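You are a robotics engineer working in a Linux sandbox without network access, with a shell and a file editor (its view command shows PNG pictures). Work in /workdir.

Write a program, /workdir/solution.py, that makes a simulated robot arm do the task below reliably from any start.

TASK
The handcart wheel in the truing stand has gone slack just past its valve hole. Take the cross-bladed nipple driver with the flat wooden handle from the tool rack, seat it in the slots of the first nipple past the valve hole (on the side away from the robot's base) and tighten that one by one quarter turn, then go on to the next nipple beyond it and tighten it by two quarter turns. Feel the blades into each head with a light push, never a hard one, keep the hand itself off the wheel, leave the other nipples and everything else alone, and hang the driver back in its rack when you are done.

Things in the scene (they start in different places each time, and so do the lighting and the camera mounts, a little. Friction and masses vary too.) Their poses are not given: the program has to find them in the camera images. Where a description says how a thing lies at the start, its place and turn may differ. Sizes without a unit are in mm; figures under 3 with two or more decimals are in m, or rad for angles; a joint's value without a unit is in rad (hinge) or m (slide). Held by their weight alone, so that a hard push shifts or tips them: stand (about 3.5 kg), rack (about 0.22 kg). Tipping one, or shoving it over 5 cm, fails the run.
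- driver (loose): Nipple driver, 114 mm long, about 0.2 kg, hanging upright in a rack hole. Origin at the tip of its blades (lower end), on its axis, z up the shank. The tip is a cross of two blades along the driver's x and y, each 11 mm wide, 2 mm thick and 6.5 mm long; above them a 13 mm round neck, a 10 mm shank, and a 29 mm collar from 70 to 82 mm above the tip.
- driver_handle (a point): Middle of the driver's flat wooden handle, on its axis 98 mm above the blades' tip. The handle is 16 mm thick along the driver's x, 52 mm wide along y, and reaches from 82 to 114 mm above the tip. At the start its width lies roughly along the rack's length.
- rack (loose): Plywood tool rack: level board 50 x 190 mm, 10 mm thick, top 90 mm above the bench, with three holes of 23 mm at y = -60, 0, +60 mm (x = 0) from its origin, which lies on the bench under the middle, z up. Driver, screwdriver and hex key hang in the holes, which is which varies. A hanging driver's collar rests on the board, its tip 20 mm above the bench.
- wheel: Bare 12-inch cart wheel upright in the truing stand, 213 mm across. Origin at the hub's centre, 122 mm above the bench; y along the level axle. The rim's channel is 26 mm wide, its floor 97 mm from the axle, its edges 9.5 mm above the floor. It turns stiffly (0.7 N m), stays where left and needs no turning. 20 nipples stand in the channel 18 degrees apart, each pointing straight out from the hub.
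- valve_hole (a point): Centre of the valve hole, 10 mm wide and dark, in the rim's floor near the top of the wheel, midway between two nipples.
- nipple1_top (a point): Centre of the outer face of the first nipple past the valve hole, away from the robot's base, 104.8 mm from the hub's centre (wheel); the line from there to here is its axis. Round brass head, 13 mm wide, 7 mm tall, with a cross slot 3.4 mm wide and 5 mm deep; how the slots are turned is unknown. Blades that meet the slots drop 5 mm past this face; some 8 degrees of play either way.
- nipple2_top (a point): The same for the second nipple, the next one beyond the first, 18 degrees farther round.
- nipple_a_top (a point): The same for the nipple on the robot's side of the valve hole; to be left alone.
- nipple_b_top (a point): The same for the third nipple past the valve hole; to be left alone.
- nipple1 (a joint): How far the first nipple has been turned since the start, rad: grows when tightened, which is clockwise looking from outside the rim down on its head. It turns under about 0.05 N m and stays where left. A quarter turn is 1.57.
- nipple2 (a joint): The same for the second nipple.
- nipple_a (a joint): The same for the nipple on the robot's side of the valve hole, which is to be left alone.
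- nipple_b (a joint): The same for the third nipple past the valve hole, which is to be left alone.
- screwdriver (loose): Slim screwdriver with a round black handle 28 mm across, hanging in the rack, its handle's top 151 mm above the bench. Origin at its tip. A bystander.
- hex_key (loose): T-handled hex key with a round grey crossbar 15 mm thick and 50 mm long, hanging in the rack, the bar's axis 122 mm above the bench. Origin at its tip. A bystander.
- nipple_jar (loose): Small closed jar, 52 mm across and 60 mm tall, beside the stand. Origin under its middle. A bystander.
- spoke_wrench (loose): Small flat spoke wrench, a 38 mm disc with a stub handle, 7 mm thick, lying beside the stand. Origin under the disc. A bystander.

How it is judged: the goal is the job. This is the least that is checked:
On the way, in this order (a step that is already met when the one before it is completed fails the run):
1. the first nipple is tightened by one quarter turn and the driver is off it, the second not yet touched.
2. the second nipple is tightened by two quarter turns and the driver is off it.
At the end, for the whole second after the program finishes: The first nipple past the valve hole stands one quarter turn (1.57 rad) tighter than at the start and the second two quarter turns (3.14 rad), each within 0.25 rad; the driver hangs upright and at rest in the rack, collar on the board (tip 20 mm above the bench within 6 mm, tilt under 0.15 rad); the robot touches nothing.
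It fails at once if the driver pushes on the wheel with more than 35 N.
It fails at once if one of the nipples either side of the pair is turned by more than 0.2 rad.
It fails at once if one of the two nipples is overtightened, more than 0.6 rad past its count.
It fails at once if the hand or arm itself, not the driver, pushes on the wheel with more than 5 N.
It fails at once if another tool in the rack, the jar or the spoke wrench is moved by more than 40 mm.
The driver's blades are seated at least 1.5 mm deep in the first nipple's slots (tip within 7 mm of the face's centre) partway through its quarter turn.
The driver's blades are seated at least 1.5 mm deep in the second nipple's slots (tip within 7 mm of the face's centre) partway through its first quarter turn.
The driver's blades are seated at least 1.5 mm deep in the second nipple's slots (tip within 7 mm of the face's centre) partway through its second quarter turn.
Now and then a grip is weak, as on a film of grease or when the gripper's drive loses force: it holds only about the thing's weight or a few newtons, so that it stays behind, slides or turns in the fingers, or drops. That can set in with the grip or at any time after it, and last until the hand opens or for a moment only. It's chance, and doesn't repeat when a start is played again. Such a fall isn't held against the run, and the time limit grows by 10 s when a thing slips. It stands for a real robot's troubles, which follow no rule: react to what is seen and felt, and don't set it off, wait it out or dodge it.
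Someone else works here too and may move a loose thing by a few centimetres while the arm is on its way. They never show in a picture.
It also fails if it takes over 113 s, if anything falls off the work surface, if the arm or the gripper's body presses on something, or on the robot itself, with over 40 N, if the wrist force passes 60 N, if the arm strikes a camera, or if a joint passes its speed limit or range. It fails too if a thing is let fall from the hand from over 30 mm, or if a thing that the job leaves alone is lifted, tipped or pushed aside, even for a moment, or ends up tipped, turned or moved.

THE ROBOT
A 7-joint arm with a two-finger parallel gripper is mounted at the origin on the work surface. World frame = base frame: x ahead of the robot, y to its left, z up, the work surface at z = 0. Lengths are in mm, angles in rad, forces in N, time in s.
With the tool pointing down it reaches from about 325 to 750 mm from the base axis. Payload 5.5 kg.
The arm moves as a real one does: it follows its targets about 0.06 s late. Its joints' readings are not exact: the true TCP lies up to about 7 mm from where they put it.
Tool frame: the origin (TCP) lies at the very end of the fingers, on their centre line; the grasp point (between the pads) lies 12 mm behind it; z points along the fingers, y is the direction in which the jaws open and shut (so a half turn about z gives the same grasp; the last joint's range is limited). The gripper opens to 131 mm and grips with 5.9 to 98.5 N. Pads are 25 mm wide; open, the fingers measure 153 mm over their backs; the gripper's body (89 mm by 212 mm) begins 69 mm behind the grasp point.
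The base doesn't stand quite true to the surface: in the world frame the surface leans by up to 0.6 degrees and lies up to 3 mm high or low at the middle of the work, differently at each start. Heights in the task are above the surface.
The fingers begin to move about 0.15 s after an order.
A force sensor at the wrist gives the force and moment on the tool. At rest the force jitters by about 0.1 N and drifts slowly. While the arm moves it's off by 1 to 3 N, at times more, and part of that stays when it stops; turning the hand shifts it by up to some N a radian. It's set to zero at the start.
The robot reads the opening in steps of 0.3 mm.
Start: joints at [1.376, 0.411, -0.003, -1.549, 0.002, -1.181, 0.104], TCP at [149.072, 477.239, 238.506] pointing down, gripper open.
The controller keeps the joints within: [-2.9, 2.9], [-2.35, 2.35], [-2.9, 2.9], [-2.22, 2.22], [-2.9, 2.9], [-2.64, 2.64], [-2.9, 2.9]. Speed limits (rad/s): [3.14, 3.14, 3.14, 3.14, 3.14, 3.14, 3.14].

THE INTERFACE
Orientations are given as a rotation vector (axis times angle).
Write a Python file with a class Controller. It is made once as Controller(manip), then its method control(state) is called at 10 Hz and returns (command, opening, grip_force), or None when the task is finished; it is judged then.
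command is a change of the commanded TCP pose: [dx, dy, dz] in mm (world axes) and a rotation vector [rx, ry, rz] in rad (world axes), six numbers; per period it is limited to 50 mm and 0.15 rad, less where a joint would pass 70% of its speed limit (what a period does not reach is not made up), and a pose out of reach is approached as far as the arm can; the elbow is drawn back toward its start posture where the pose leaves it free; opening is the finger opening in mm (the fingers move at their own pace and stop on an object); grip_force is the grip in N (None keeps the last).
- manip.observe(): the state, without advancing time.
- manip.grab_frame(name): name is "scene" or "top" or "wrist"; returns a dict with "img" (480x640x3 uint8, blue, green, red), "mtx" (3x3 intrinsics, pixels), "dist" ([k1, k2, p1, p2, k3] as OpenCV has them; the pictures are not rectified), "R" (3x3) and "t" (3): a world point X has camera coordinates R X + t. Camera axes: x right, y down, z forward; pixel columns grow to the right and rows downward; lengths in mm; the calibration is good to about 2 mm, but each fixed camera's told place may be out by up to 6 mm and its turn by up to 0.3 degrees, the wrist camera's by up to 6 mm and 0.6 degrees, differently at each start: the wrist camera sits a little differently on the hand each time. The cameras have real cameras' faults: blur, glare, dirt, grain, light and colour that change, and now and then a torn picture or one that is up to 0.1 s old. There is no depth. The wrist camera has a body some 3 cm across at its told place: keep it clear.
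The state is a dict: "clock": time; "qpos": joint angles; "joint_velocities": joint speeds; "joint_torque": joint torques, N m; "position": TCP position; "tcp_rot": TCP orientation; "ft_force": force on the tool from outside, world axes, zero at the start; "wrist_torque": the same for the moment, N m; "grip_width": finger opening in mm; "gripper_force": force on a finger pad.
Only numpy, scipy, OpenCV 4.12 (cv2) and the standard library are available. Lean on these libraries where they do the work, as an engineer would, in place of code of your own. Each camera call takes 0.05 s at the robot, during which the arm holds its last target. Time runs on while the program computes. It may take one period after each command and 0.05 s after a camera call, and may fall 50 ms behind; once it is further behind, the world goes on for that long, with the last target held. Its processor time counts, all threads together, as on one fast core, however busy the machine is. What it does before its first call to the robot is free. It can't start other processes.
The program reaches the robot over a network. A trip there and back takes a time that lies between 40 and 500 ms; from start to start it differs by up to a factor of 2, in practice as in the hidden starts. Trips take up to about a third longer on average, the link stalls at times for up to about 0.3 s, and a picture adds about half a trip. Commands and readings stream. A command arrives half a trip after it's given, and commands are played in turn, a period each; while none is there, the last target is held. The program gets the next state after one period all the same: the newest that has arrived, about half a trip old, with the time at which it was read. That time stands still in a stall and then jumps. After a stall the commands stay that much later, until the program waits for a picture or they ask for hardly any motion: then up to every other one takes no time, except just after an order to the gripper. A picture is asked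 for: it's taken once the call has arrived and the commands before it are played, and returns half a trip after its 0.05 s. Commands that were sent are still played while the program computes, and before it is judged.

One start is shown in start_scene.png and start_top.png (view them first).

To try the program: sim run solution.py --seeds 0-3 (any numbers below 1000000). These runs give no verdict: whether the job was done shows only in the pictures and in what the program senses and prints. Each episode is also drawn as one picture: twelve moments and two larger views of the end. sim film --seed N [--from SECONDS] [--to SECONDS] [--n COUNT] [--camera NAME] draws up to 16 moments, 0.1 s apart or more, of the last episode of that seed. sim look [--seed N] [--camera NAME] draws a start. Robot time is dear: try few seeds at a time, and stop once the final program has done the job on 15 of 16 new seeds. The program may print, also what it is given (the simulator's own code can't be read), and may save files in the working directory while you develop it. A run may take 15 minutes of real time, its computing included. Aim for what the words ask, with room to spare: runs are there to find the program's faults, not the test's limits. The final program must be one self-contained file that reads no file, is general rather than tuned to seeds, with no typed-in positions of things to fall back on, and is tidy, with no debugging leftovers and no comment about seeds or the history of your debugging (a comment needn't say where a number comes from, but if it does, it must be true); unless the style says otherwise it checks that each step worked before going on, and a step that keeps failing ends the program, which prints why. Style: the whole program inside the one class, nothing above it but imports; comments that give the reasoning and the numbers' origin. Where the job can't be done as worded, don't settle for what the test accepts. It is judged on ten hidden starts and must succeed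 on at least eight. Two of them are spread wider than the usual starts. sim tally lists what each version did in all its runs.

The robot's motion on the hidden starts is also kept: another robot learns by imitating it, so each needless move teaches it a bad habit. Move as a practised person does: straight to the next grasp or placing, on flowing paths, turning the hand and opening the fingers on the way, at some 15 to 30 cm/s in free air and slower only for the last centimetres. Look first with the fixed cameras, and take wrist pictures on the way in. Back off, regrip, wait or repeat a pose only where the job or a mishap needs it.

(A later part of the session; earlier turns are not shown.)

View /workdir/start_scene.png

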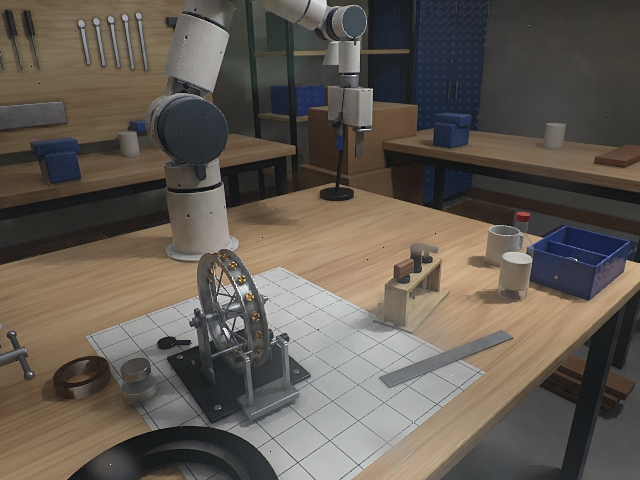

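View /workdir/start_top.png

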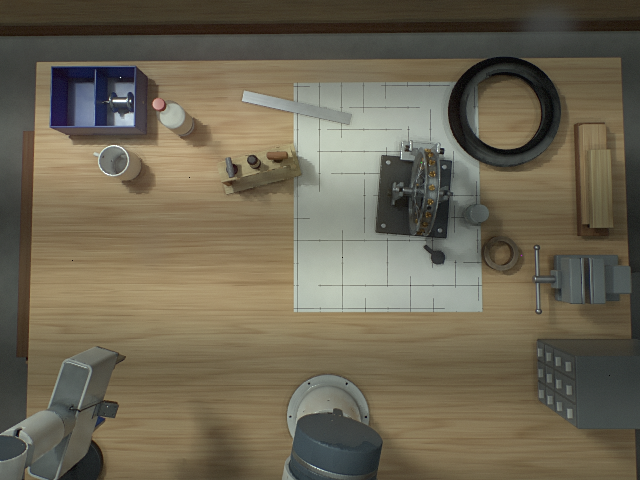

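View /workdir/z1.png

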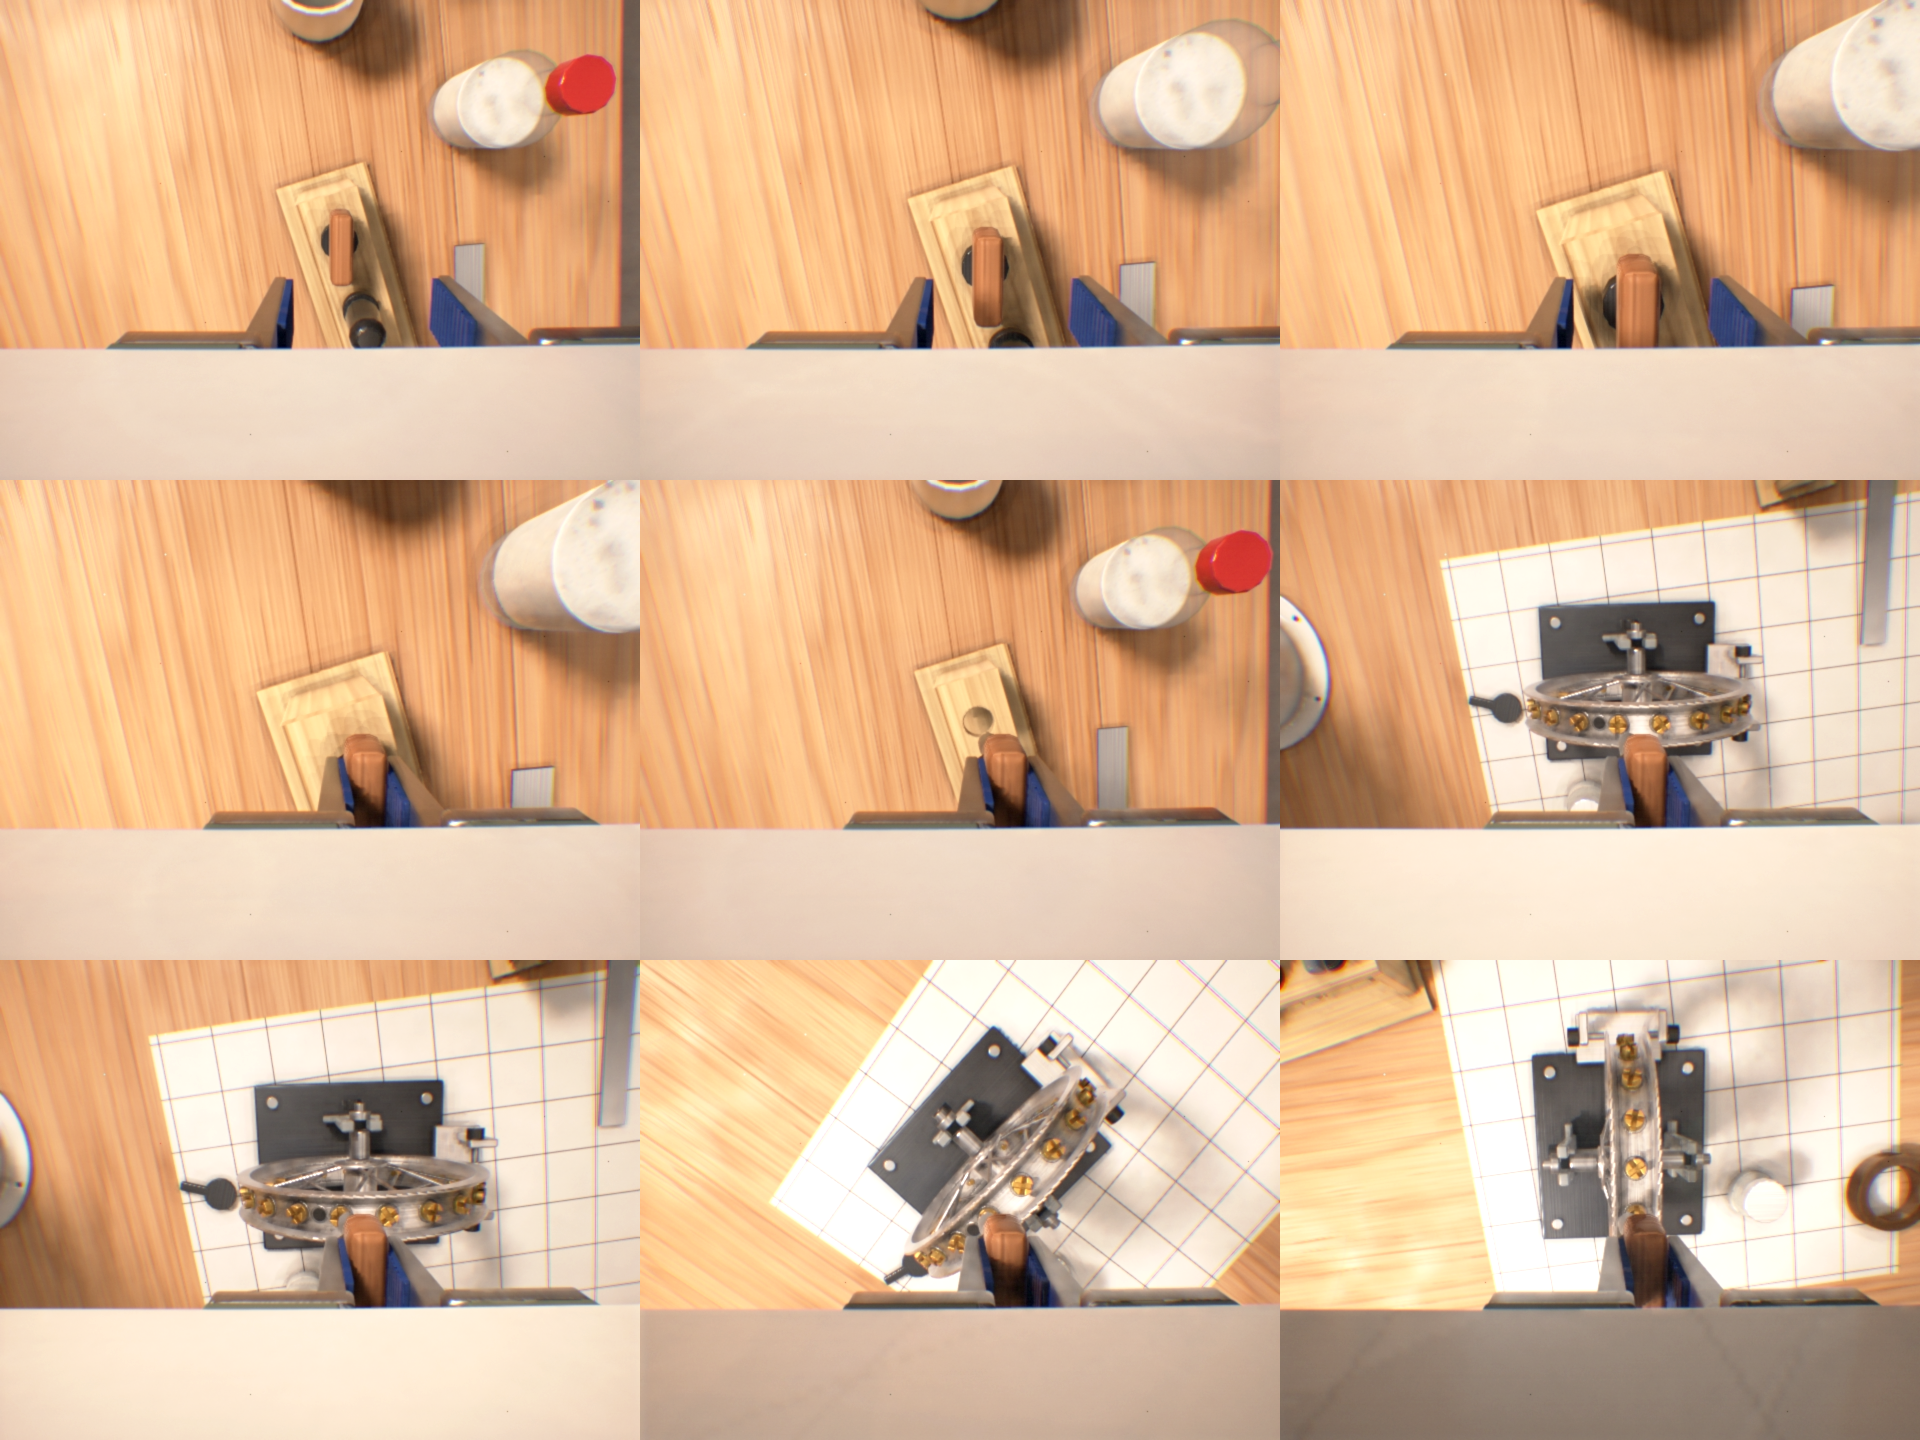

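```bash
cd /workdir; cat > a.py <<'E'
import pickle,glob,cv2,numpy as np
from scipy.spatial.transform import Rotation as Ro
np.set_printoptions(precision=2,suppress=True,linewidth=190)
log,pics=pickle.load(open('d/ex1.pkl','rb'))
ref=pics[11][1]
g=lambda f:cv2.cvtColor(f['img'],cv2.COLOR_BGR2GRAY).astype(np.float32)
cv2.imwrite('z2.png',ref['img'])
def cen(f,p):
    im=f['img'].astype(np.float32); y=np.clip((im[...,2]-im[...,0])/(im.sum(2)+20)-0.06,0,1)
    return y
prev=None
for n,f,st,k in pics[11:]:
    a=g(ref)[130:250,200:520]; 
    M=np.eye(2,3,dtype=np.float32); M[:,2]=200,130
    # track the rim strip
    a=g(ref)[235:275,240:310]; r=cv2.matchTemplate(g(f),a,cv2.TM_CCOEFF_NORMED); _,mx,_,l=cv2.minMaxLoc(r)
    M[:,2]=l; cc,M=cv2.findTransformECC(a,g(f),M,cv2.MOTION_TRANSLATION)
    c=-ref['R'].T@ref['t']; d=ref['R'].T@np.linalg.inv(ref['mtx'])@[275,255,1]; X=c+d*(222-c[2])/d[2]
    p=f['mtx']@(f['R']@X+f['t']); p=p[:2]/p[2]
    print(k,log[k-1][1]-log[pics[11][3]-1][1],st['position']-pics[11][2]['position'],'seen',M[:,2]-[240,235],'pred',p-[275,255], 'diff mm',(M[:,2]-[240,235]-p+[275,255])*.63)
for i in list(range(24,52))+list(range(208,240)):
    st=log[i][0]; print(i,np.round((st['qpos']-log[33 if i<100 else 239][0]['qpos'])*1000,1),st['joint_torque'],st['joint_velocities']*1000)
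im=np.hstack([pics[6][1]['img'][200:330,240:480],pics[7][1]['img'][200:330,240:480]])
im2=np.hstack([pics[2][1]['img'][200:350,240:480],pics[3][1]['img'][200:350,240:480]])
cv2.imwrite('z1.png',cv2.resize(np.vstack([im,im2]),None,fx=4,fy=4,interpolation=cv2.INTER_CUBIC))
E
python3 a.py
```

View /workdir/z1.png

```text
235 [0. 0. 0.] [0. 0. 0.] seen [-0.03  0.  ] pred [ 0. -0.] diff mm [-0.02  0.  ]
245 [1.25 0.   0.  ] [ 1.16 -0.08  0.09] seen [ 1.61 -0.32] pred [ 1.72 -0.36] diff mm [-0.06  0.02]
255 [2.5 0.  0. ] [ 2.43 -0.07  0.11] seen [ 3.31 -0.58] pred [ 3.59 -0.62] diff mm [-0.18  0.03]
265 [3.75 0.   0.  ] [ 3.78 -0.08  0.08] seen [ 5.1  -0.75] pred [ 5.64 -0.88] diff mm [-0.34  0.08]
275 [5. 0. 0.] [ 5.04 -0.1   0.26] seen [ 7.45 -1.17] pred [ 8.15 -1.35] diff mm [-0.44  0.11]
285 [3.75 0.   0.  ] [ 3.49 -0.05  0.08] seen [ 4.14 -0.62] pred [ 4.63 -0.79] diff mm [-0.31  0.11]
295 [2.5 0.  0. ] [ 2.36 -0.03  0.08] seen [ 3.16 -0.46] pred [ 3.45 -0.61] diff mm [-0.18  0.09]
305 [1.25 0.   0.  ] [ 1.15 -0.07  0.07] seen [ 1.47 -0.35] pred [ 1.64 -0.51] diff mm [-0.1  0.1]
315 [0. 0. 0.] [0.07 0.03 0.02] seen [ 0.07 -0.12] pred [ 0.06 -0.32] diff mm [0.   0.13]
340 [0. 5. 0.] [-0.15  4.84  0.11] seen [-1.44 -6.86] pred [-1.5  -7.24] diff mm [0.04 0.24]
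365 [0. 0. 0.] [ 0.26 -0.03  0.11] seen [ 0.49 -0.01] pred [ 0.42 -0.24] diff mm [0.04 0.14]
390 [0. 0. 5.] [-0.06  0.02  5.08] seen [ 0.54 -2.02] pred [ 0.6  -2.17] diff mm [-0.04  0.09]
415 [0. 0. 0.] [-0.08 -0.17  0.11] seen [ 0.06 -0.11] pred [ 0.03 -0.32] diff mm [0.02 0.13]
24 [  39.9  -54.1  -97.4 -107.9   82.7   71.8   19.2] [ -3.39 -68.93   6.99  29.69  -5.89  -2.02  -0.62] [-197.58  322.23  310.35  667.49 -281.24 -370.8  -159.83]
25 [ 22.2 -23.1 -66.1 -43.6  53.9  35.1   4.3] [ -3.51 -78.83   4.53  25.93  -5.35  -1.6   -0.65] [-130.31  243.83  262.46  507.41 -243.34 -283.78 -105.82]
26 [ 12.1  -3.8 -43.6  -3.3  33.1  11.6  -4.2] [ -3.26 -87.91   2.36  22.02  -4.71  -1.3   -0.65] [ -74.82  136.85  179.61  283.66 -165.49 -158.72  -48.31]
27 [  7.8   3.4 -31.   11.1  22.    1.7  -6.8] [ -4.38 -81.63   3.6   25.92  -4.94  -1.56  -0.63] [-15.32  32.31 103.57  74.58 -86.08 -61.56  -9.75]
28 [  8.    3.5 -23.5  12.4  16.9   0.   -6.8] [-12.44 -87.07   6.6   20.59  -6.02  -2.05  -0.21] [  6.17  -4.12  54.93  -1.15 -34.89  -4.22  -0.17]
29 [  7.4   3.7 -18.1  12.1  12.9  -0.   -6.9] [-13.29 -96.91   6.7   12.72  -5.9   -1.95   0.53] [-16.79  -0.03  52.62  -9.31 -40.34   4.98  -0.34]
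30 [  5.4   3.5 -13.2   9.3   9.2  -0.   -5.1] [ -11.65 -109.35    7.07   13.5    -5.72   -1.73    0.75] [-20.59   3.42  48.54 -41.58 -34.2   -0.84  18.56]
31 [ 3.5  3.7 -8.4  5.3  6.1 -0.  -3.2] [ -11.44 -125.3     6.86   14.64   -5.94   -1.42    0.64] [-18.23  -2.58  45.58 -32.18 -31.45   1.4   17.37]
32 [ 1.6  2.8 -4.   2.2  3.   0.  -1.5] [ -11.38 -126.64    6.92   14.63   -5.83   -0.82    0.68] [-18.34 -20.61  42.17 -27.5  -28.58   0.54  15.31]
33 [0. 0. 0. 0. 0. 0. 0.] [ -11.56 -122.06    7.26   13.84   -5.79   -0.13    0.68] [-15.52 -28.05  38.63 -20.66 -29.25   0.09  14.13]
34 [-3.3 -4.2  8.3 -5.1 -5.7  0.6  2.8] [ -10.42 -122.01    5.5    14.29   -5.67    2.04    0.66] [-0.79  0.74 -0.43 -0.41 -0.35  9.65  0.09]
35 [-3.4 -4.3  8.3 -5.3 -5.7  1.5  3. ] [ -13.48 -126.06    6.33   10.56   -5.71    2.69    0.73] [ -1.56  -4.59  -1.35 -23.68  -1.63  35.     7.98]
36 [ -4.3  -5.5   8.3 -14.1  -5.7   9.6   4.3] [ -12.33 -121.28    3.02    9.72   -4.71    3.03    0.7 ] [ -17.81  -17.05   -2.95 -136.87   -1.43  128.92   14.32]
37 [ -6.   -6.6   8.2 -32.2  -5.8  26.9   5.7] [ -10.45 -118.57  -15.97   10.48    0.9     2.82    0.68] [ -13.38   -4.2     0.65 -221.28    0.06  214.1    15.28]
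38 [ -6.7  -6.5   4.7 -56.9  -1.4  51.2   7.2] [ -12.63 -114.61  -22.48   12.53    1.94    2.49    0.66] [  -3.11    3.28  -83.09 -264.22   88.48  263.09   14.47]
39 [ -7.5  -6.4  -4.3 -80.2   5.5  74.8   8.4] [ -11.9  -104.62  -17.24   16.45    1.3     1.94    0.7 ] [ -10.69    7.7   -88.46 -206.48   50.46  199.44    9.68]
40 [  -8.4   -6.9  -13.  -102.2   10.6  100.4    9.6] [-10.51 -79.57 -18.02  11.85   1.99   2.3    0.64] [  -4.7    -4.42  -88.46 -247.23   60.16  295.51   12.61]
41 [  -8.5   -5.8  -21.7 -129.6   16.8  130.8   10.8] [-11.52 -58.12 -17.85  15.36   1.51   2.24   0.65] [   1.03   19.08  -73.83 -230.94   46.62  266.07   10.93]
42 [  -8.6   -1.3  -28.2 -150.6   20.6  155.9   11.9] [-12.46 -61.88 -17.53  14.89   1.69   1.88   0.7 ] [  -1.76   64.33  -56.87 -198.71   35.18  229.49    9.57]
43 [  -8.6    4.8  -32.9 -167.7   23.4  176.    12.8] [-13.35 -70.12 -17.45  16.59   1.51   1.84   0.63] [   1.9    52.72  -37.9  -143.04   21.24  175.      8.12]
44 [  -8.8    8.9  -35.5 -178.8   24.8  189.9   13.5] [-12.3  -71.68 -17.54  17.07   1.46   1.58   0.65] [ -6.79  27.89 -17.6  -80.24   6.8  102.58   6.36]
45 [  -9.6   10.3  -36.2 -183.4   24.8  195.6   14.1] [-11.06 -70.47 -16.98  16.12   1.26   1.87   0.71] [ -6.11   1.    -0.22 -20.03   0.54  30.62   4.94]
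46 [ -10.    10.1  -36.2 -183.8   24.8  196.4   14.5] [-11.94 -71.89 -12.23  14.1    0.03   2.19   0.68] [-4.55 -2.26 -0.23  2.09 -0.26  0.51  4.3 ]
47 [ -10.5   10.2  -36.2 -184.    24.8  196.4   14.9] [-11.48 -74.08  -6.91  13.75  -1.46   2.17   0.66] [-5.22 -0.42  0.27 -9.82 -0.56  0.94  4.97]
48 [ -10.9   10.2  -36.2 -185.    24.8  196.3   15.3] [-11.64 -77.24   0.78  14.31  -3.53   2.24   0.69] [-3.66  0.69 -0.34 -8.06  0.46 -0.52  3.34]
49 [ -11.3   10.2  -36.2 -185.6   24.8  196.4   15.7] [-11.72 -80.36   7.77  14.3   -5.4    2.34   0.67] [-4.48 -1.2  -0.34 -5.62 -1.23 -0.67  4.53]
50 [ -11.9   10.2  -34.7 -186.1   23.6  196.4   16.1] [-10.96 -85.01   7.96  14.19  -5.75   2.47   0.68] [ -3.95   0.26  27.97  -7.14 -23.55   1.35   2.94]
51 [ -12.1   10.2  -31.9 -186.7   21.8  196.9   16.4] [-12.01 -90.48   6.92  14.25  -5.84   2.04   0.73] [ -2.47  -0.39  20.34  -5.44 -11.6    1.32   3.11]
208 [  -3.3   -1.2   -1.7    2.2    2.3   -7.3 -968.6] [  8.68 -22.34 -16.42  31.83   1.51   2.2    0.79] [  80.85   32.5  -109.62   26.9    37.81    5.04  927.48]
209 [   3.4    1.5  -10.9    4.4    5.5   -6.8 -883.6] [  7.53 -23.48 -15.47  31.6    1.48   2.15   0.63] [ 52.03  20.71 -69.75  16.93  23.89   2.97 697.31]
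210 [   6.5    2.7  -15.     5.3    6.8   -6.5 -832.2] [  6.87 -24.04 -15.07  31.49   1.47   2.17   0.45] [ 22.91   7.79 -30.44   5.35   8.84   3.18 488.41]
211 [   6.9    2.8  -15.6    5.4    6.9   -6.1 -799.7] [  3.3  -18.19 -13.26  33.18   2.33   2.14   0.5 ] [ -0.5    0.23  -1.09  -0.65   1.08   1.94 103.31]
212 [   6.9    2.8  -15.5    5.4    7.7   -6.1 -795.6] [-10.52 -16.93  -1.32  32.29   1.34   2.2    0.69] [ 0.75  1.27  1.45  7.43  1.52  1.53 25.42]
213 [   6.9    2.8  -15.5    5.5    7.7   -6.1 -795.4] [-11.84 -18.15  -0.03  32.09   1.29   2.25   0.71] [ 0.64  0.93  0.03  9.05 -1.71  3.16 23.15]
214 [   6.9    2.8  -15.5    5.5    7.7   -6.1 -795.4] [-11.84 -18.15  -0.03  32.09   1.29   2.25   0.71] [ 0.64  0.93  0.03  9.05 -1.71  3.16 23.15]
215 [   0.3    3.4   -5.7    5.7    7.7   -5.8 -791.6] [-10.82 -19.22   6.38  28.08  -2.91   2.52   0.66] [-3.42 -4.94 -1.35  2.68 -0.98  1.38  1.06]
216 [  -1.     3.3   -4.7    5.8    7.6   -5.4 -791. ] [-13.75 -29.    10.92  24.2   -5.1    2.21   0.7 ] [-33.84   2.86  41.84   0.84  -0.38   4.    13.45]
217 [  -4.7    3.4    1.1    5.8    6.6   -5.2 -789.6] [-11.65 -42.8    7.32  18.13  -6.21   2.18   0.7 ] [-38.14  -0.48  59.21   2.13 -31.17   1.14  14.12]
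218 [ -16.9   -2.5   17.8   -1.2   -1.6   -4.9 -784.7] [ -9.33 -73.89   6.28  15.09  -5.92   2.51   0.66] [-0.16 -5.63  0.27 -2.66 -0.27 -0.38 -0.3 ]
219 [ -17.    -3.    17.8   -1.5   -1.6   -4.4 -781.1] [ -9.78 -75.56   6.88  15.03  -6.25   2.09   0.83] [  0.11  -4.18   1.14  -3.15   0.28   4.12 162.81]
220 [ -17.    -3.4   17.8   -1.9   -1.6   -4.4 -765.4] [ -7.15 -73.52   6.11  15.66  -6.45   2.15   0.92] [ -0.28  -5.3   -0.69  -3.98  -0.39  -0.05 202.49]
221 [ -16.7   -3.4   17.6   -2.    -1.6   -4.4 -702.7] [ 17.26 -55.43 -21.44  20.81  -3.67   2.47   1.07] [ 21.09   2.12 -13.05  -1.03  -1.14   3.69 734.61]
222 [ -11.4   -3.4   12.5   -1.9   -1.4   -3.5 -627.1] [ 13.1  -33.83 -22.28  27.62  -0.11   2.03   1.13] [  72.68   -2.7  -102.94    0.64   -3.14    2.51  928.63]
223 [  -2.2   -3.2   -1.3   -1.5   -0.2   -3.4 -517.3] [ 12.6  -14.62 -18.25  33.51   2.13   2.38   1.08] [  97.86   14.46 -135.67   24.64   45.13   -0.92 1085.08]
224 [   6.2   -0.6  -12.4    1.4    3.9   -2.9 -424.7] [ 11.02 -18.01 -18.34  31.93   1.63   2.16   0.93] [ 102.45   41.99 -133.67   35.09   46.31    5.02 1122.81]
225 [  17.9    4.5  -27.8    5.5    8.9   -2.5 -294.2] [  9.71 -21.47 -17.71  31.97   1.62   2.2    0.87] [  94.37   42.37 -125.89   32.99   40.84    1.79 1073.55]
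226 [  25.9    8.   -38.6    8.3   12.4   -2.3 -199. ] [  8.68 -22.61 -16.94  31.82   1.54   2.2    0.71] [  79.62   35.33 -104.93   28.23   34.45    1.68  958.44]
227 [  32.    10.7  -46.7   10.5   15.    -2.1 -117.9] [  7.84 -23.51 -16.33  31.68   1.48   2.17   0.61] [ 55.82  24.37 -72.95  19.93  21.94   1.51 785.15]
228 [ 35.6  12.2 -51.3  11.6  16.3  -1.9 -49.9] [  6.31 -25.13 -14.93  31.37   1.41   2.22   0.42] [ 13.28   4.39 -14.08   2.29   1.14   2.73 433.39]
229 [ 35.7  12.3 -51.4  11.6  16.3  -1.7 -21.7] [ -4.67 -26.89  -6.21  30.87   1.09   2.23   0.49] [ -0.75   0.56  -0.67  -0.43  -0.04   2.46 145.63]
230 [ 35.6  12.2 -51.3  11.6  16.4  -1.5 -16.3] [-14.85 -29.04   9.78  29.92   0.11   2.26   0.67] [-12.31  -1.11   6.09   0.64   1.56   2.44  33.75]
231 [ 31.5  12.3 -46.1  11.6  16.3  -1.3 -13.6] [-11.33 -35.88   9.1   26.45  -2.56   2.31   0.68] [-37.7    2.86  79.86  -1.37   2.76   4.04  19.58]
232 [ 27.3  12.3 -38.5  11.6  16.3  -0.9 -11.6] [-11.89 -47.98   6.77  21.35  -6.08   2.18   0.63] [-46.1   -1.02  67.07   0.2   -0.66   2.    18.04]
233 [ 22.4  12.3 -31.7  11.6  13.5  -0.7  -9.6] [-11.43 -66.9    7.4   13.76  -5.9    2.2    0.63] [-45.66  -1.44  57.     0.55 -39.76   2.36  17.56]
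234 [ 19.1  12.2 -27.4  10.4  11.   -0.5  -8.3] [-11.2  -79.82   7.89  14.24  -5.68   2.11   0.63] [-43.13  -1.4   58.94 -33.63 -25.92   0.14  17.3 ]
235 [ 14.1   9.5 -20.3   6.4   8.1  -0.4  -6.2] [-11.33 -77.87   7.47  15.58  -5.98   2.25   0.67] [-38.91 -36.66  53.23 -21.55 -25.36   3.31  16.44]
236 [ 6.3  2.5 -9.3  1.8  3.6 -0.  -2.9] [ -8.09 -75.47   4.76  15.23  -6.02   2.19   0.67] [ 0.27  0.53  1.35 -0.39  0.   -0.58  0.69]
237 [ 6.3  2.5 -9.3  1.7  3.6 -0.  -2.9] [-14.08 -79.21   9.29  14.89  -6.54   2.19   0.74] [-0.8  -0.45  0.96 -1.24 -0.6   0.94  0.42]
238 [ 3.5  1.3 -5.3  0.8  1.4 -0.  -1.4] [-11.78 -75.15   8.5   15.22  -5.78   2.24   0.73] [-32.23 -15.01  52.83  -7.03 -16.54  -0.62  13.98]
239 [0. 0. 0. 0. 0. 0. 0.] [-11.48 -74.69   7.34  15.17  -5.94   2.2    0.68] [-34.45 -10.98  45.68  -7.88 -15.19  -0.88  12.43]
```

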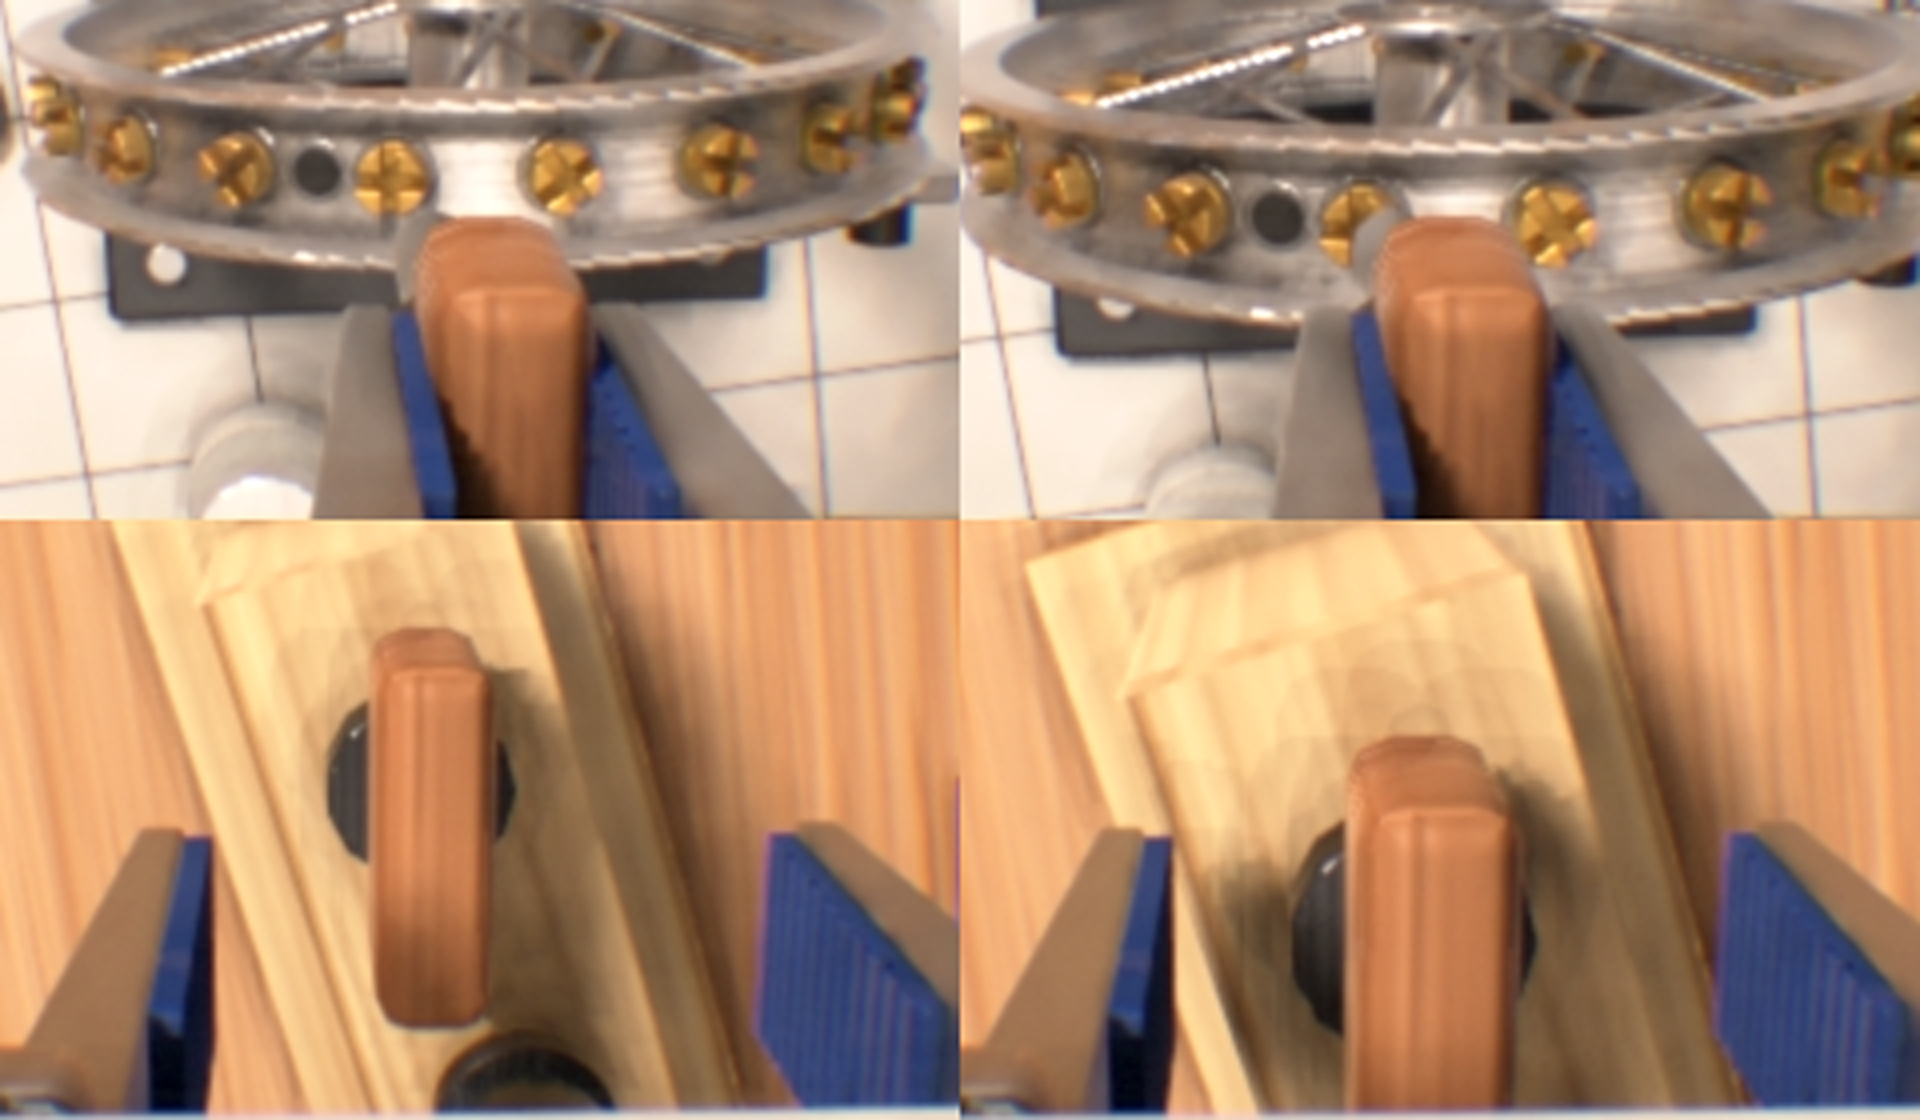

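```bash
cd /workdir; cat > a.py <<'E'
import pickle,glob,cv2,numpy as np
from scipy.spatial.transform import Rotation as Ro
from scipy.optimize import least_squares
np.set_printoptions(precision=2,suppress=True,linewidth=220)
log,pics=pickle.load(open('d/ex1.pkl','rb'))
for i in list(range(236,415,2)):
    st=log[i][0]; print(i,log[i][1]-log[235][1],st['position']-log[i][1]+[0,0,16.4],np.round((st['qpos']-log[315][0]['qpos'])*1000,1),np.round(st['joint_torque'],0))
Q=np.array([l[0]['qpos'] for l in log]); P=np.array([l[0]['position'] for l in log]); R=Ro.from_rotvec([l[0]['tcp_rot'] for l in log])
print(Q[::20])
import itertools
ax=np.array([[0,0,1],[0,1,0]]*3+[[0,0,1]],float)
for sg in itertools.product([1,-1],repeat=6):
    sg=np.r_[1,sg]; r=Ro.identity()
    for j in range(7): r=r*Ro.from_rotvec(np.outer(Q[:,j],ax[j]*sg[j]))
    d=r.inv()*R; e=(d*d.mean().inv()).magnitude().max()
    if e<.02:
        print(sg,e,d.mean().as_rotvec())
        r=Ro.identity(len(Q)); A=[]
        for j in range(7):
            r=r*Ro.from_rotvec(np.outer(Q[:,j],ax[j]*sg[j])); A.append(r.as_matrix())
        A=np.concatenate(A,2).reshape(-1,21); x=np.linalg.lstsq(A,P.ravel(),rcond=1e-6)[0]; print(x.reshape(7,3),np.abs(A@x-P.ravel()).max())
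E
python3 a.py
```

```text
236 [0.25 0.   0.  ] [-0.01 -0.22 -0.08] [  94.2   42.6 -129.    42.4   42.4   -4.2  -36.9] [ -8. -75.   5.  15.  -6.   2.   1.]
238 [0.75 0.   0.  ] [-0.46 -0.48  0.01] [  91.4   41.4 -125.    41.4   40.2   -4.2  -35.4] [-12. -75.   8.  15.  -6.   2.   1.]
240 [1. 0. 0.] [-0.12 -0.27  0.06] [  84.8   39.1 -115.5   39.8   37.3   -4.2  -32.7] [-11. -75.   8.  15.  -6.   2.   1.]
242 [1. 0. 0.] [ 0.37 -0.32  0.02] [  78.2   37.2 -106.6   38.4   34.3   -4.2  -30.1] [-11. -76.   8.  15.  -6.   2.   1.]
244 [1. 0. 0.] [ 0.34 -0.31  0.01] [ 72.1  34.5 -98.   35.8  31.3  -4.2 -27.5] [-11. -75.   8.  15.  -6.   2.   1.]
246 [1.5 0.  0. ] [-0.08 -0.29  0.02] [ 63.7  30.5 -86.3  32.   27.3  -3.7 -24.1] [ -9. -73.   6.  16.  -6.   2.   1.]
248 [2. 0. 0.] [-0.56 -0.28  0.04] [ 63.4  30.4 -85.9  31.9  27.2  -3.7 -24. ] [-12. -73.   8.  16.  -6.   2.   1.]
250 [2.25 0.   0.  ] [-0.32 -0.22 -0.14] [ 59.5  29.9 -80.2  31.3  25.2  -3.7 -22.2] [-11. -76.   8.  15.  -6.   2.   1.]
252 [2.25 0.   0.  ] [ 0.21 -0.33  0.03] [ 54.2  28.3 -73.3  30.5  23.   -3.7 -20.2] [-11. -75.   8.  15.  -6.   1.   1.]
254 [2.25 0.   0.  ] [ 0.56 -0.32 -0.03] [ 49.5  27.  -66.7  29.3  20.9  -3.7 -18.4] [-11. -75.   8.  15.  -6.   1.   1.]
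256 [2.75 0.   0.  ] [-0.07 -0.28  0.02] [ 41.3  23.2 -55.5  25.6  17.3  -3.7 -15.2] [-10. -73.   7.  15.  -6.   1.   1.]
258 [3.25 0.   0.  ] [-0.39 -0.31 -0.01] [ 40.3  23.1 -54.1  25.7  16.8  -3.7 -14.5] [-11. -76.   9.  15.  -6.   1.   1.]
260 [3.5 0.  0. ] [ 0.12 -0.29 -0.02] [ 36.1  22.7 -48.3  25.6  15.   -3.7 -13.1] [-10. -75.   7.  15.  -6.   0.   1.]
262 [3.5 0.  0. ] [ 0.42 -0.38  0.18] [ 34.3  22.1 -46.   25.6  14.2  -3.7 -12.3] [-12. -74.   9.  14.  -6.  -0.   1.]
264 [3.5 0.  0. ] [ 0.48 -0.3  -0.12] [ 30.7  21.3 -40.9  24.3  12.7  -3.7 -11. ] [-11. -75.   9.  15.  -6.  -1.   1.]
266 [4. 0. 0.] [ 0.03 -0.29  0.01] [ 25.5  19.  -33.9  22.2  10.5  -3.7  -9. ] [-11. -74.   8.  15.  -6.  -2.   1.]
268 [4.5 0.  0. ] [-0.28 -0.28 -0.03] [ 24.5  19.  -32.6  22.3  10.2  -3.7  -8.4] [-12. -74.   9.  16.  -6.  -2.   1.]
270 [4.75 0.   0.  ] [-0.34 -0.26 -0.18] [ 21.9  19.  -28.9  22.2   9.   -4.4  -7.5] [-11. -74.   8.  18.  -6.  -2.   1.]
272 [4.75 0.   0.  ] [-0.16 -0.29 -0.21] [ 20.5  19.  -27.2  22.3   8.5  -4.5  -7. ] [-11. -74.   9.  19.  -6.  -2.   1.]
274 [4.75 0.   0.  ] [ 0.21 -0.27 -0.35] [ 17.9  19.  -23.6  22.2   7.4  -4.7  -6. ] [-12. -78.   9.  20.  -6.  -2.   1.]
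276 [4.25 0.   0.  ] [ 0.99 -0.3   0.16] [ 14.1  16.8 -18.5  21.2   5.8  -4.7  -4.6] [-11. -73.   8.  15.  -6.  -2.   1.]
278 [3.75 0.   0.  ] [ 1.01 -0.27 -0.14] [ 13.8  16.5 -18.1  20.1   5.8  -4.7  -4.6] [-12. -76.   9.  15.  -6.  -1.   1.]
280 [3.5 0.  0. ] [ 0.64 -0.32  0.08] [ 12.3  14.4 -16.   18.    4.8  -4.7  -4.2] [-11. -74.   9.  15.  -6.  -0.   1.]
282 [3.5 0.  0. ] [-0.05 -0.26  0.02] [ 11.1  12.8 -14.4  15.9   4.4  -4.7  -3.7] [-12. -74.   9.  16.  -6.   1.   1.]
284 [3.5 0.  0. ] [-0.09 -0.24  0.01] [  9.8  12.3 -12.7  15.3   3.9  -4.7  -3.3] [-11. -74.   9.  15.  -6.   2.   1.]
286 [3. 0. 0.] [ 0.81 -0.28  0.01] [ 7.7 11.4 -9.8 14.3  3.1 -3.6 -2.4] [-11. -74.   8.  15.  -6.   2.   1.]
288 [2.5 0.  0. ] [ 1.01 -0.28 -0.14] [ 7.4 10.9 -9.7 13.3  3.1 -3.2 -2.1] [-12. -75.  10.  16.  -6.   2.   1.]
290 [2.25 0.   0.  ] [ 0.91 -0.38  0.08] [ 6.4  9.  -8.2 11.5  2.2 -2.6 -2. ] [-11. -74.   9.  15.  -6.   2.   1.]
292 [2.25 0.   0.  ] [ 0.38 -0.29  0.02] [ 5.7  7.7 -7.4  9.7  2.2 -2.3 -1.6] [-12. -73.   9.  16.  -6.   2.   1.]
294 [2.25 0.   0.  ] [ 0.4  -0.14 -0.02] [ 4.9  7.4 -6.2  9.4  2.2 -2.3 -1.6] [-11. -74.   9.  15.  -6.   2.   1.]
296 [1.75 0.   0.  ] [ 0.87 -0.24 -0.  ] [ 3.5  6.9 -4.4  8.8  1.4 -2.3 -0.8] [-11. -74.   9.  15.  -6.   2.   1.]
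298 [1.25 0.   0.  ] [ 1.18 -0.23 -0.16] [ 3.5  6.5 -4.4  7.9  1.4 -1.7 -0.8] [-13. -75.  10.  15.  -6.   2.   1.]
300 [1. 0. 0.] [ 0.88 -0.34  0.08] [ 2.9  4.8 -3.5  6.3  0.7 -1.7 -0.8] [-11. -73.   9.  15.  -6.   2.   1.]
302 [1. 0. 0.] [ 0.48 -0.37  0.03] [ 2.5  3.8 -3.2  4.8  0.7 -1.2 -0.8] [-12. -73.   9.  15.  -6.   2.   1.]
304 [1. 0. 0.] [ 0.43 -0.27  0.01] [ 1.9  3.5 -2.4  4.4  0.7 -1.2 -0.8] [-11. -74.   9.  15.  -6.   2.   1.]
306 [0.5 0.  0. ] [ 0.9  -0.4   0.03] [ 1.   3.1 -1.2  4.   0.  -1.1 -0.4] [-11. -73.   9.  15.  -6.   2.   1.]
308 [0. 0. 0.] [ 1.04 -0.34 -0.13] [ 1.   2.8 -1.2  3.2  0.  -1.2  0. ] [-12. -75.   9.  15.  -6.   2.   1.]
310 [-0.25  0.    0.  ] [ 0.94 -0.35  0.09] [ 1.   1.3 -1.2  1.7  0.  -0.5  0. ] [-13. -73.  10.  15.  -6.   2.   0.]
312 [-0.25  0.    0.  ] [ 0.24 -0.51  0.04] [ 0.4  0.2 -1.   0.2 -0.  -0.5  0. ] [-11. -73.  10.  16.  -6.   3.   0.]
314 [-0.25  0.    0.  ] [ 0.53 -0.2   0.01] [ 0.2  0.  -0.1  0.   0.   0.   0. ] [-11. -73.   9.  15.  -6.   2.   1.]
316 [-0.25  0.5   0.  ] [ 0.33 -0.66 -0.25] [-0.4  0.   0.5 -0.6  0.   0.   0. ] [-11. -77.   9.  15.  -7.   2.   1.]
318 [-0.25  1.    0.  ] [ 0.33 -1.41  0.04] [-0.3 -0.5  0.5 -0.6 -0.7 -0.   0.4] [ -8. -73.  10.  15.  -6.   2.   1.]
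320 [-0.25  1.5   0.  ] [ 0.3  -1.35  0.01] [-0.3 -1.   1.7 -1.2 -0.7  0.   1.9] [ -3. -73.   9.  16.  -6.   2.   1.]
322 [-0.25  2.    0.  ] [ 0.21 -1.77 -0.09] [-0.4 -1.1  1.9 -1.5 -0.7  0.   3.1] [  4. -75.   9.  15.  -6.   2.   1.]
324 [-0.25  2.5   0.  ] [ 0.12 -2.02 -0.18] [-0.3 -1.2  2.4 -2.  -0.7  0.   4.4] [ 12. -74.   9.  15.  -6.   2.   1.]
326 [-0.25  3.    0.  ] [ 0.27 -1.41  0.12] [ 1.8 -2.2  2.9 -2.3 -0.8  0.   5.6] [ 11. -73.   9.  15.  -6.   2.   1.]
328 [-0.25  3.5   0.  ] [ 0.27 -1.22  0.04] [ 3.4 -2.2  3.3 -2.7 -1.4  0.   6.8] [ 11. -73.   9.  15.  -6.   2.   1.]
330 [-0.25  4.    0.  ] [ 0.25 -1.1   0.02] [ 4.4 -2.5  3.6 -3.1 -1.4  0.   8.1] [ 11. -73.   9.  15.  -6.   2.   1.]
332 [-0.25  4.5   0.  ] [ 0.43 -1.06  0.01] [ 5.2 -2.8  4.  -3.4 -1.4  0.5  9.3] [ 11. -73.   9.  15.  -6.   2.   1.]
334 [-0.25  5.    0.  ] [ 0.4  -1.02 -0.  ] [ 6.1 -3.1  4.3 -3.8 -1.4  0.5 10.4] [ 11. -73.   9.  15.  -6.   2.   1.]
336 [-0.25  5.    0.  ] [ 0.37 -0.48 -0.01] [ 7.  -3.4  4.6 -4.2 -1.4  0.5 11.6] [ 11. -73.   9.  15.  -6.   2.   1.]
338 [-0.25  5.    0.  ] [ 0.37 -0.14 -0.  ] [ 7.6 -3.6  4.7 -4.4 -1.4  0.5 12.3] [ 10. -73.   9.  15.  -7.   2.   1.]
340 [-0.25  4.75  0.  ] [ 0.37 -0.12  0.03] [ 7.6 -3.6  4.8 -4.4 -2.   0.5 12.3] [ 10. -73.   9.  15.  -6.   2.   1.]
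342 [-0.25  4.25  0.  ] [0.36 0.37 0.03] [ 7.6 -3.6  4.7 -4.4 -2.   0.5 12.3] [  8. -72.   9.  15.  -6.   3.   1.]
344 [-0.25  3.75  0.  ] [0.36 0.87 0.04] [ 7.5 -3.6  4.7 -4.4 -2.   0.5 12.3] [  1. -70.   8.  17.  -5.   3.   0.]
346 [-0.25  3.25  0.  ] [0.37 1.37 0.04] [ 7.5 -3.6  4.7 -4.4 -2.   0.5 11.8] [ -8. -66.   7.  18.  -5.   2.  -1.]
348 [-0.25  2.75  0.  ] [0.3  1.5  0.03] [ 6.7 -3.6  4.8 -4.4 -2.   0.5  9.7] [-12. -62.   6.  21.  -4.   2.  -1.]
350 [-0.25  2.25  0.  ] [0.09 0.77 0.04] [ 4.  -3.6  4.7 -4.4 -2.   0.5  8. ] [-11. -55.   4.  24.  -4.   2.  -1.]
352 [-0.25  1.75  0.  ] [-0.04  0.58  0.03] [ 2.5 -3.6  4.7 -4.4 -2.   0.5  6.7] [-11. -48.   2.  28.  -3.   2.  -1.]
354 [-0.25  1.25  0.  ] [-0.12  0.58  0.04] [ 1.4 -3.6  4.7 -4.4 -2.   0.5  5.5] [-11. -39.   1.  32.  -2.   2.  -1.]
356 [-0.25  0.75  0.  ] [0.41 0.54 0.52] [ 0.3 -3.6  4.7 -3.  -2.   0.5  4.4] [-12. -29.  -2.  32.  -2.   1.  -1.]
358 [-0.25  0.25  0.  ] [0.66 0.55 0.76] [-0.8 -3.6  4.8 -2.3 -2.   0.5  3.2] [-11. -18.  -4.  32.  -1.   1.  -1.]
360 [-0.25  0.    0.  ] [0.72 0.31 0.33] [-1.9 -2.3  4.8 -1.9 -2.   0.5  2.1] [-11. -20.  -6.  32.  -0.   0.  -1.]
362 [-0.25  0.    0.  ] [ 0.78 -0.21  0.07] [-3.  -1.5  4.7 -1.5 -2.   0.5  1.1] [-11. -20.  -8.  32.   1.  -0.  -1.]
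364 [-0.25  0.    0.  ] [ 0.77 -0.28  0.05] [-3.1 -1.4  4.7 -1.5 -2.   0.5  1. ] [-12. -20. -10.  32.   1.  -1.  -1.]
366 [-0.25  0.    0.5 ] [ 0.79  0.04 -0.51] [-3.1 -1.4  4.8 -1.5 -1.3  0.5  1. ] [-13. -20. -12.  31.   2.  -2.  -1.]
368 [-0.25  0.    1.  ] [ 0.34 -0.22 -1.02] [-3.6 -1.4  4.7 -1.5 -1.3 -0.4  1. ] [-11. -22. -13.  33.   1.  -2.  -1.]
370 [-0.25  0.    1.5 ] [ 0.43 -0.29 -1.04] [-3.8 -1.4  4.7 -0.1 -1.3 -1.8  1. ] [-11. -26. -12.  32.   1.  -2.  -0.]
372 [-0.25  0.    2.  ] [ 0.35 -0.3  -1.39] [-3.9 -1.4  4.7  0.3 -1.3 -2.6  1. ] [-11. -29. -11.  32.   1.  -2.  -0.]
374 [-0.25  0.    2.5 ] [ 0.23 -0.4  -1.39] [-4.1 -1.4  4.8  1.8 -1.3 -4.6  1. ] [-11. -41.  -8.  32.   0.  -2.  -0.]
376 [-0.25  0.    3.  ] [ 0.16 -0.51 -1.52] [-4.4 -1.4  4.8  2.9 -1.3 -6.   1. ] [-11. -51.  -4.  32.  -1.  -2.   0.]
378 [-0.25  0.    3.5 ] [ 0.08 -0.61 -1.66] [-4.6 -1.4  4.7  3.9 -1.3 -7.4  1. ] [-11. -62.  -0.  32.  -1.  -2.   0.]
380 [-0.25  0.    4.  ] [ 0.01 -0.7  -1.81] [-4.8 -1.4  4.8  5.  -1.3 -8.8  1. ] [-11. -76.   5.  32.  -2.  -2.   0.]
382 [-0.25  0.    4.5 ] [ 0.02 -0.81 -1.24] [ -5.   -2.9   4.7   6.1  -1.3 -10.1   1. ] [-11. -72.  10.  32.  -3.  -2.   1.]
384 [-0.25  0.    5.  ] [ 0.3  -0.14 -1.  ] [ -5.2  -4.    6.4   7.1  -1.3 -11.5   1.5] [-12. -73.   9.  32.  -4.  -2.   1.]
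386 [-0.25  0.    5.  ] [ 0.34 -0.03 -0.53] [ -5.5  -4.4   6.9   7.9  -1.3 -12.6   1.9] [-11. -73.   9.  32.  -5.  -2.   1.]
388 [-0.25  0.    5.  ] [ 0.41  0.07 -0.04] [ -5.7  -4.8   7.4   8.9  -1.3 -13.8   1.9] [-11. -73.   9.  32.  -6.  -2.   1.]
390 [-0.25  0.    4.75] [ 0.42 -0.23  0.28] [ -5.8  -4.8   7.6   8.9  -2.2 -13.8   2.3] [-11. -73.   9.  32.  -6.  -2.   1.]
392 [-0.25  0.    4.25] [ 0.45 -0.2   0.76] [ -5.9  -4.8   7.7   8.9  -2.2 -13.8   2.3] [-11. -73.   9.  30.  -7.  -2.   1.]
394 [-0.25  0.    3.75] [ 0.44 -0.44  1.3 ] [ -5.9  -4.8   7.7   8.9  -2.8 -13.8   2.3] [-11. -71.   9.  26.  -6.  -0.   0.]
396 [-0.25  0.    3.25] [ 0.46 -0.44  1.81] [ -5.9  -4.8   7.7   8.9  -2.8 -13.8   2.3] [-10. -67.   8.  19.  -5.   3.   0.]
398 [-0.25  0.    2.75] [ 1.16 -0.48  1.97] [ -5.9  -4.9   7.7   7.9  -2.8 -10.7   2.3] [ -9. -62.   7.  15.  -5.   2.   0.]
400 [-0.25  0.    2.25] [ 0.65 -0.45  1.47] [-5.9 -4.8  7.7  5.  -2.8 -8.7  2.3] [ -8. -56.   6.  15.  -4.   2.   0.]
402 [-0.25  0.    1.75] [ 0.55 -0.45  1.45] [-5.9 -4.8  7.7  3.5 -2.8 -7.1  2.3] [ -6. -47.   4.  15.  -4.   2.   0.]
404 [-0.25  0.    1.25] [ 0.54 -0.46  1.55] [-5.9 -4.8  7.7  2.3 -2.8 -5.7  2.3] [ -4. -39.   2.  15.  -3.   2.  -0.]
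406 [-0.25  0.    0.75] [ 0.55 -0.47  1.68] [-5.9 -4.8  7.7  1.2 -2.8 -4.4  2.3] [ -2. -28.  -0.  15.  -2.   2.  -0.]
408 [-0.25  0.    0.25] [ 0.58 -0.47  1.78] [-5.9 -4.8  7.7  0.1 -2.8 -3.   2.3] [  1. -15.  -3.  15.  -2.   2.  -0.]
410 [-0.25  0.    0.  ] [ 0.51 -0.48  0.84] [-5.9 -3.1  7.7 -1.1 -2.8 -1.6  2.3] [  4. -20.  -6.  15.  -1.   2.  -1.]
412 [-0.25  0.    0.  ] [ 0.55 -0.48  0.09] [-5.9 -2.2  7.7 -2.2 -2.8 -0.1  2.3] [  8. -20. -10.  15.   0.   2.  -1.]
414 [-0.25  0.    0.  ] [ 0.53 -0.47 -0.  ] [-5.9 -2.1  7.8 -2.3 -2.8 -0.   1.9] [ 11. -19. -14.  16.   1.   2.  -1.]
[[ 1.38  0.41 -0.   -1.55  0.   -1.18  0.1 ]
 [ 0.52  0.71  0.12 -1.01 -0.08 -1.42 -0.78]
 [ 0.34  0.9   0.33 -0.71 -0.26 -1.55 -0.88]
 [ 0.33  0.95  0.29 -0.88 -0.24 -1.34 -0.87]
 [ 0.34  0.96  0.28 -0.9  -0.24 -1.31 -0.87]
 [ 0.33  0.89  0.37 -0.68 -0.29 -1.6  -0.87]
 [ 0.04  0.87  1.48 -0.56 -1.08 -2.11 -0.73]
 [-0.33  0.16  0.33 -1.53 -0.06 -1.46 -1.43]
 [-0.17  0.23  0.14 -1.56 -0.03 -1.36 -1.46]
 [-0.05  0.28 -0.02 -1.5   0.01 -1.37 -0.72]
 [-0.    0.3  -0.09 -1.48  0.03 -1.37  0.04]
 [ 0.03  0.31 -0.14 -1.47  0.05 -1.36  0.83]
 [ 0.04  0.31 -0.15 -1.47  0.05 -1.36  1.6 ]
 [-0.    0.29 -0.08 -1.49  0.03 -1.36  1.62]
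 [-0.03  0.29 -0.05 -1.49  0.02 -1.36  1.63]
 [-0.04  0.28 -0.04 -1.51  0.01 -1.35  1.63]
 [-0.04  0.27 -0.03 -1.51  0.01 -1.35  1.63]
 [-0.03  0.27 -0.03 -1.52  0.01 -1.35  1.64]
 [-0.04  0.27 -0.03 -1.51  0.01 -1.35  1.63]
 [-0.05  0.27 -0.03 -1.51  0.01 -1.36  1.63]
 [-0.05  0.27 -0.03 -1.51  0.01 -1.36  1.63]]
[ 1  1  1 -1  1 -1  1] 1.7305737707381217e-15 [0.   0.   3.14]
[[ -0.    59.7  355.44]
 [  0.    59.7  218.15]
 [ -0.   -48.86 218.14]
 [ -0.   -48.86 174.7 ]
 [ -0.   -37.09 174.7 ]
 [  0.   -37.09 192.11]
 [ -0.    -0.   192.11]] 8.242295734817162e-13
```

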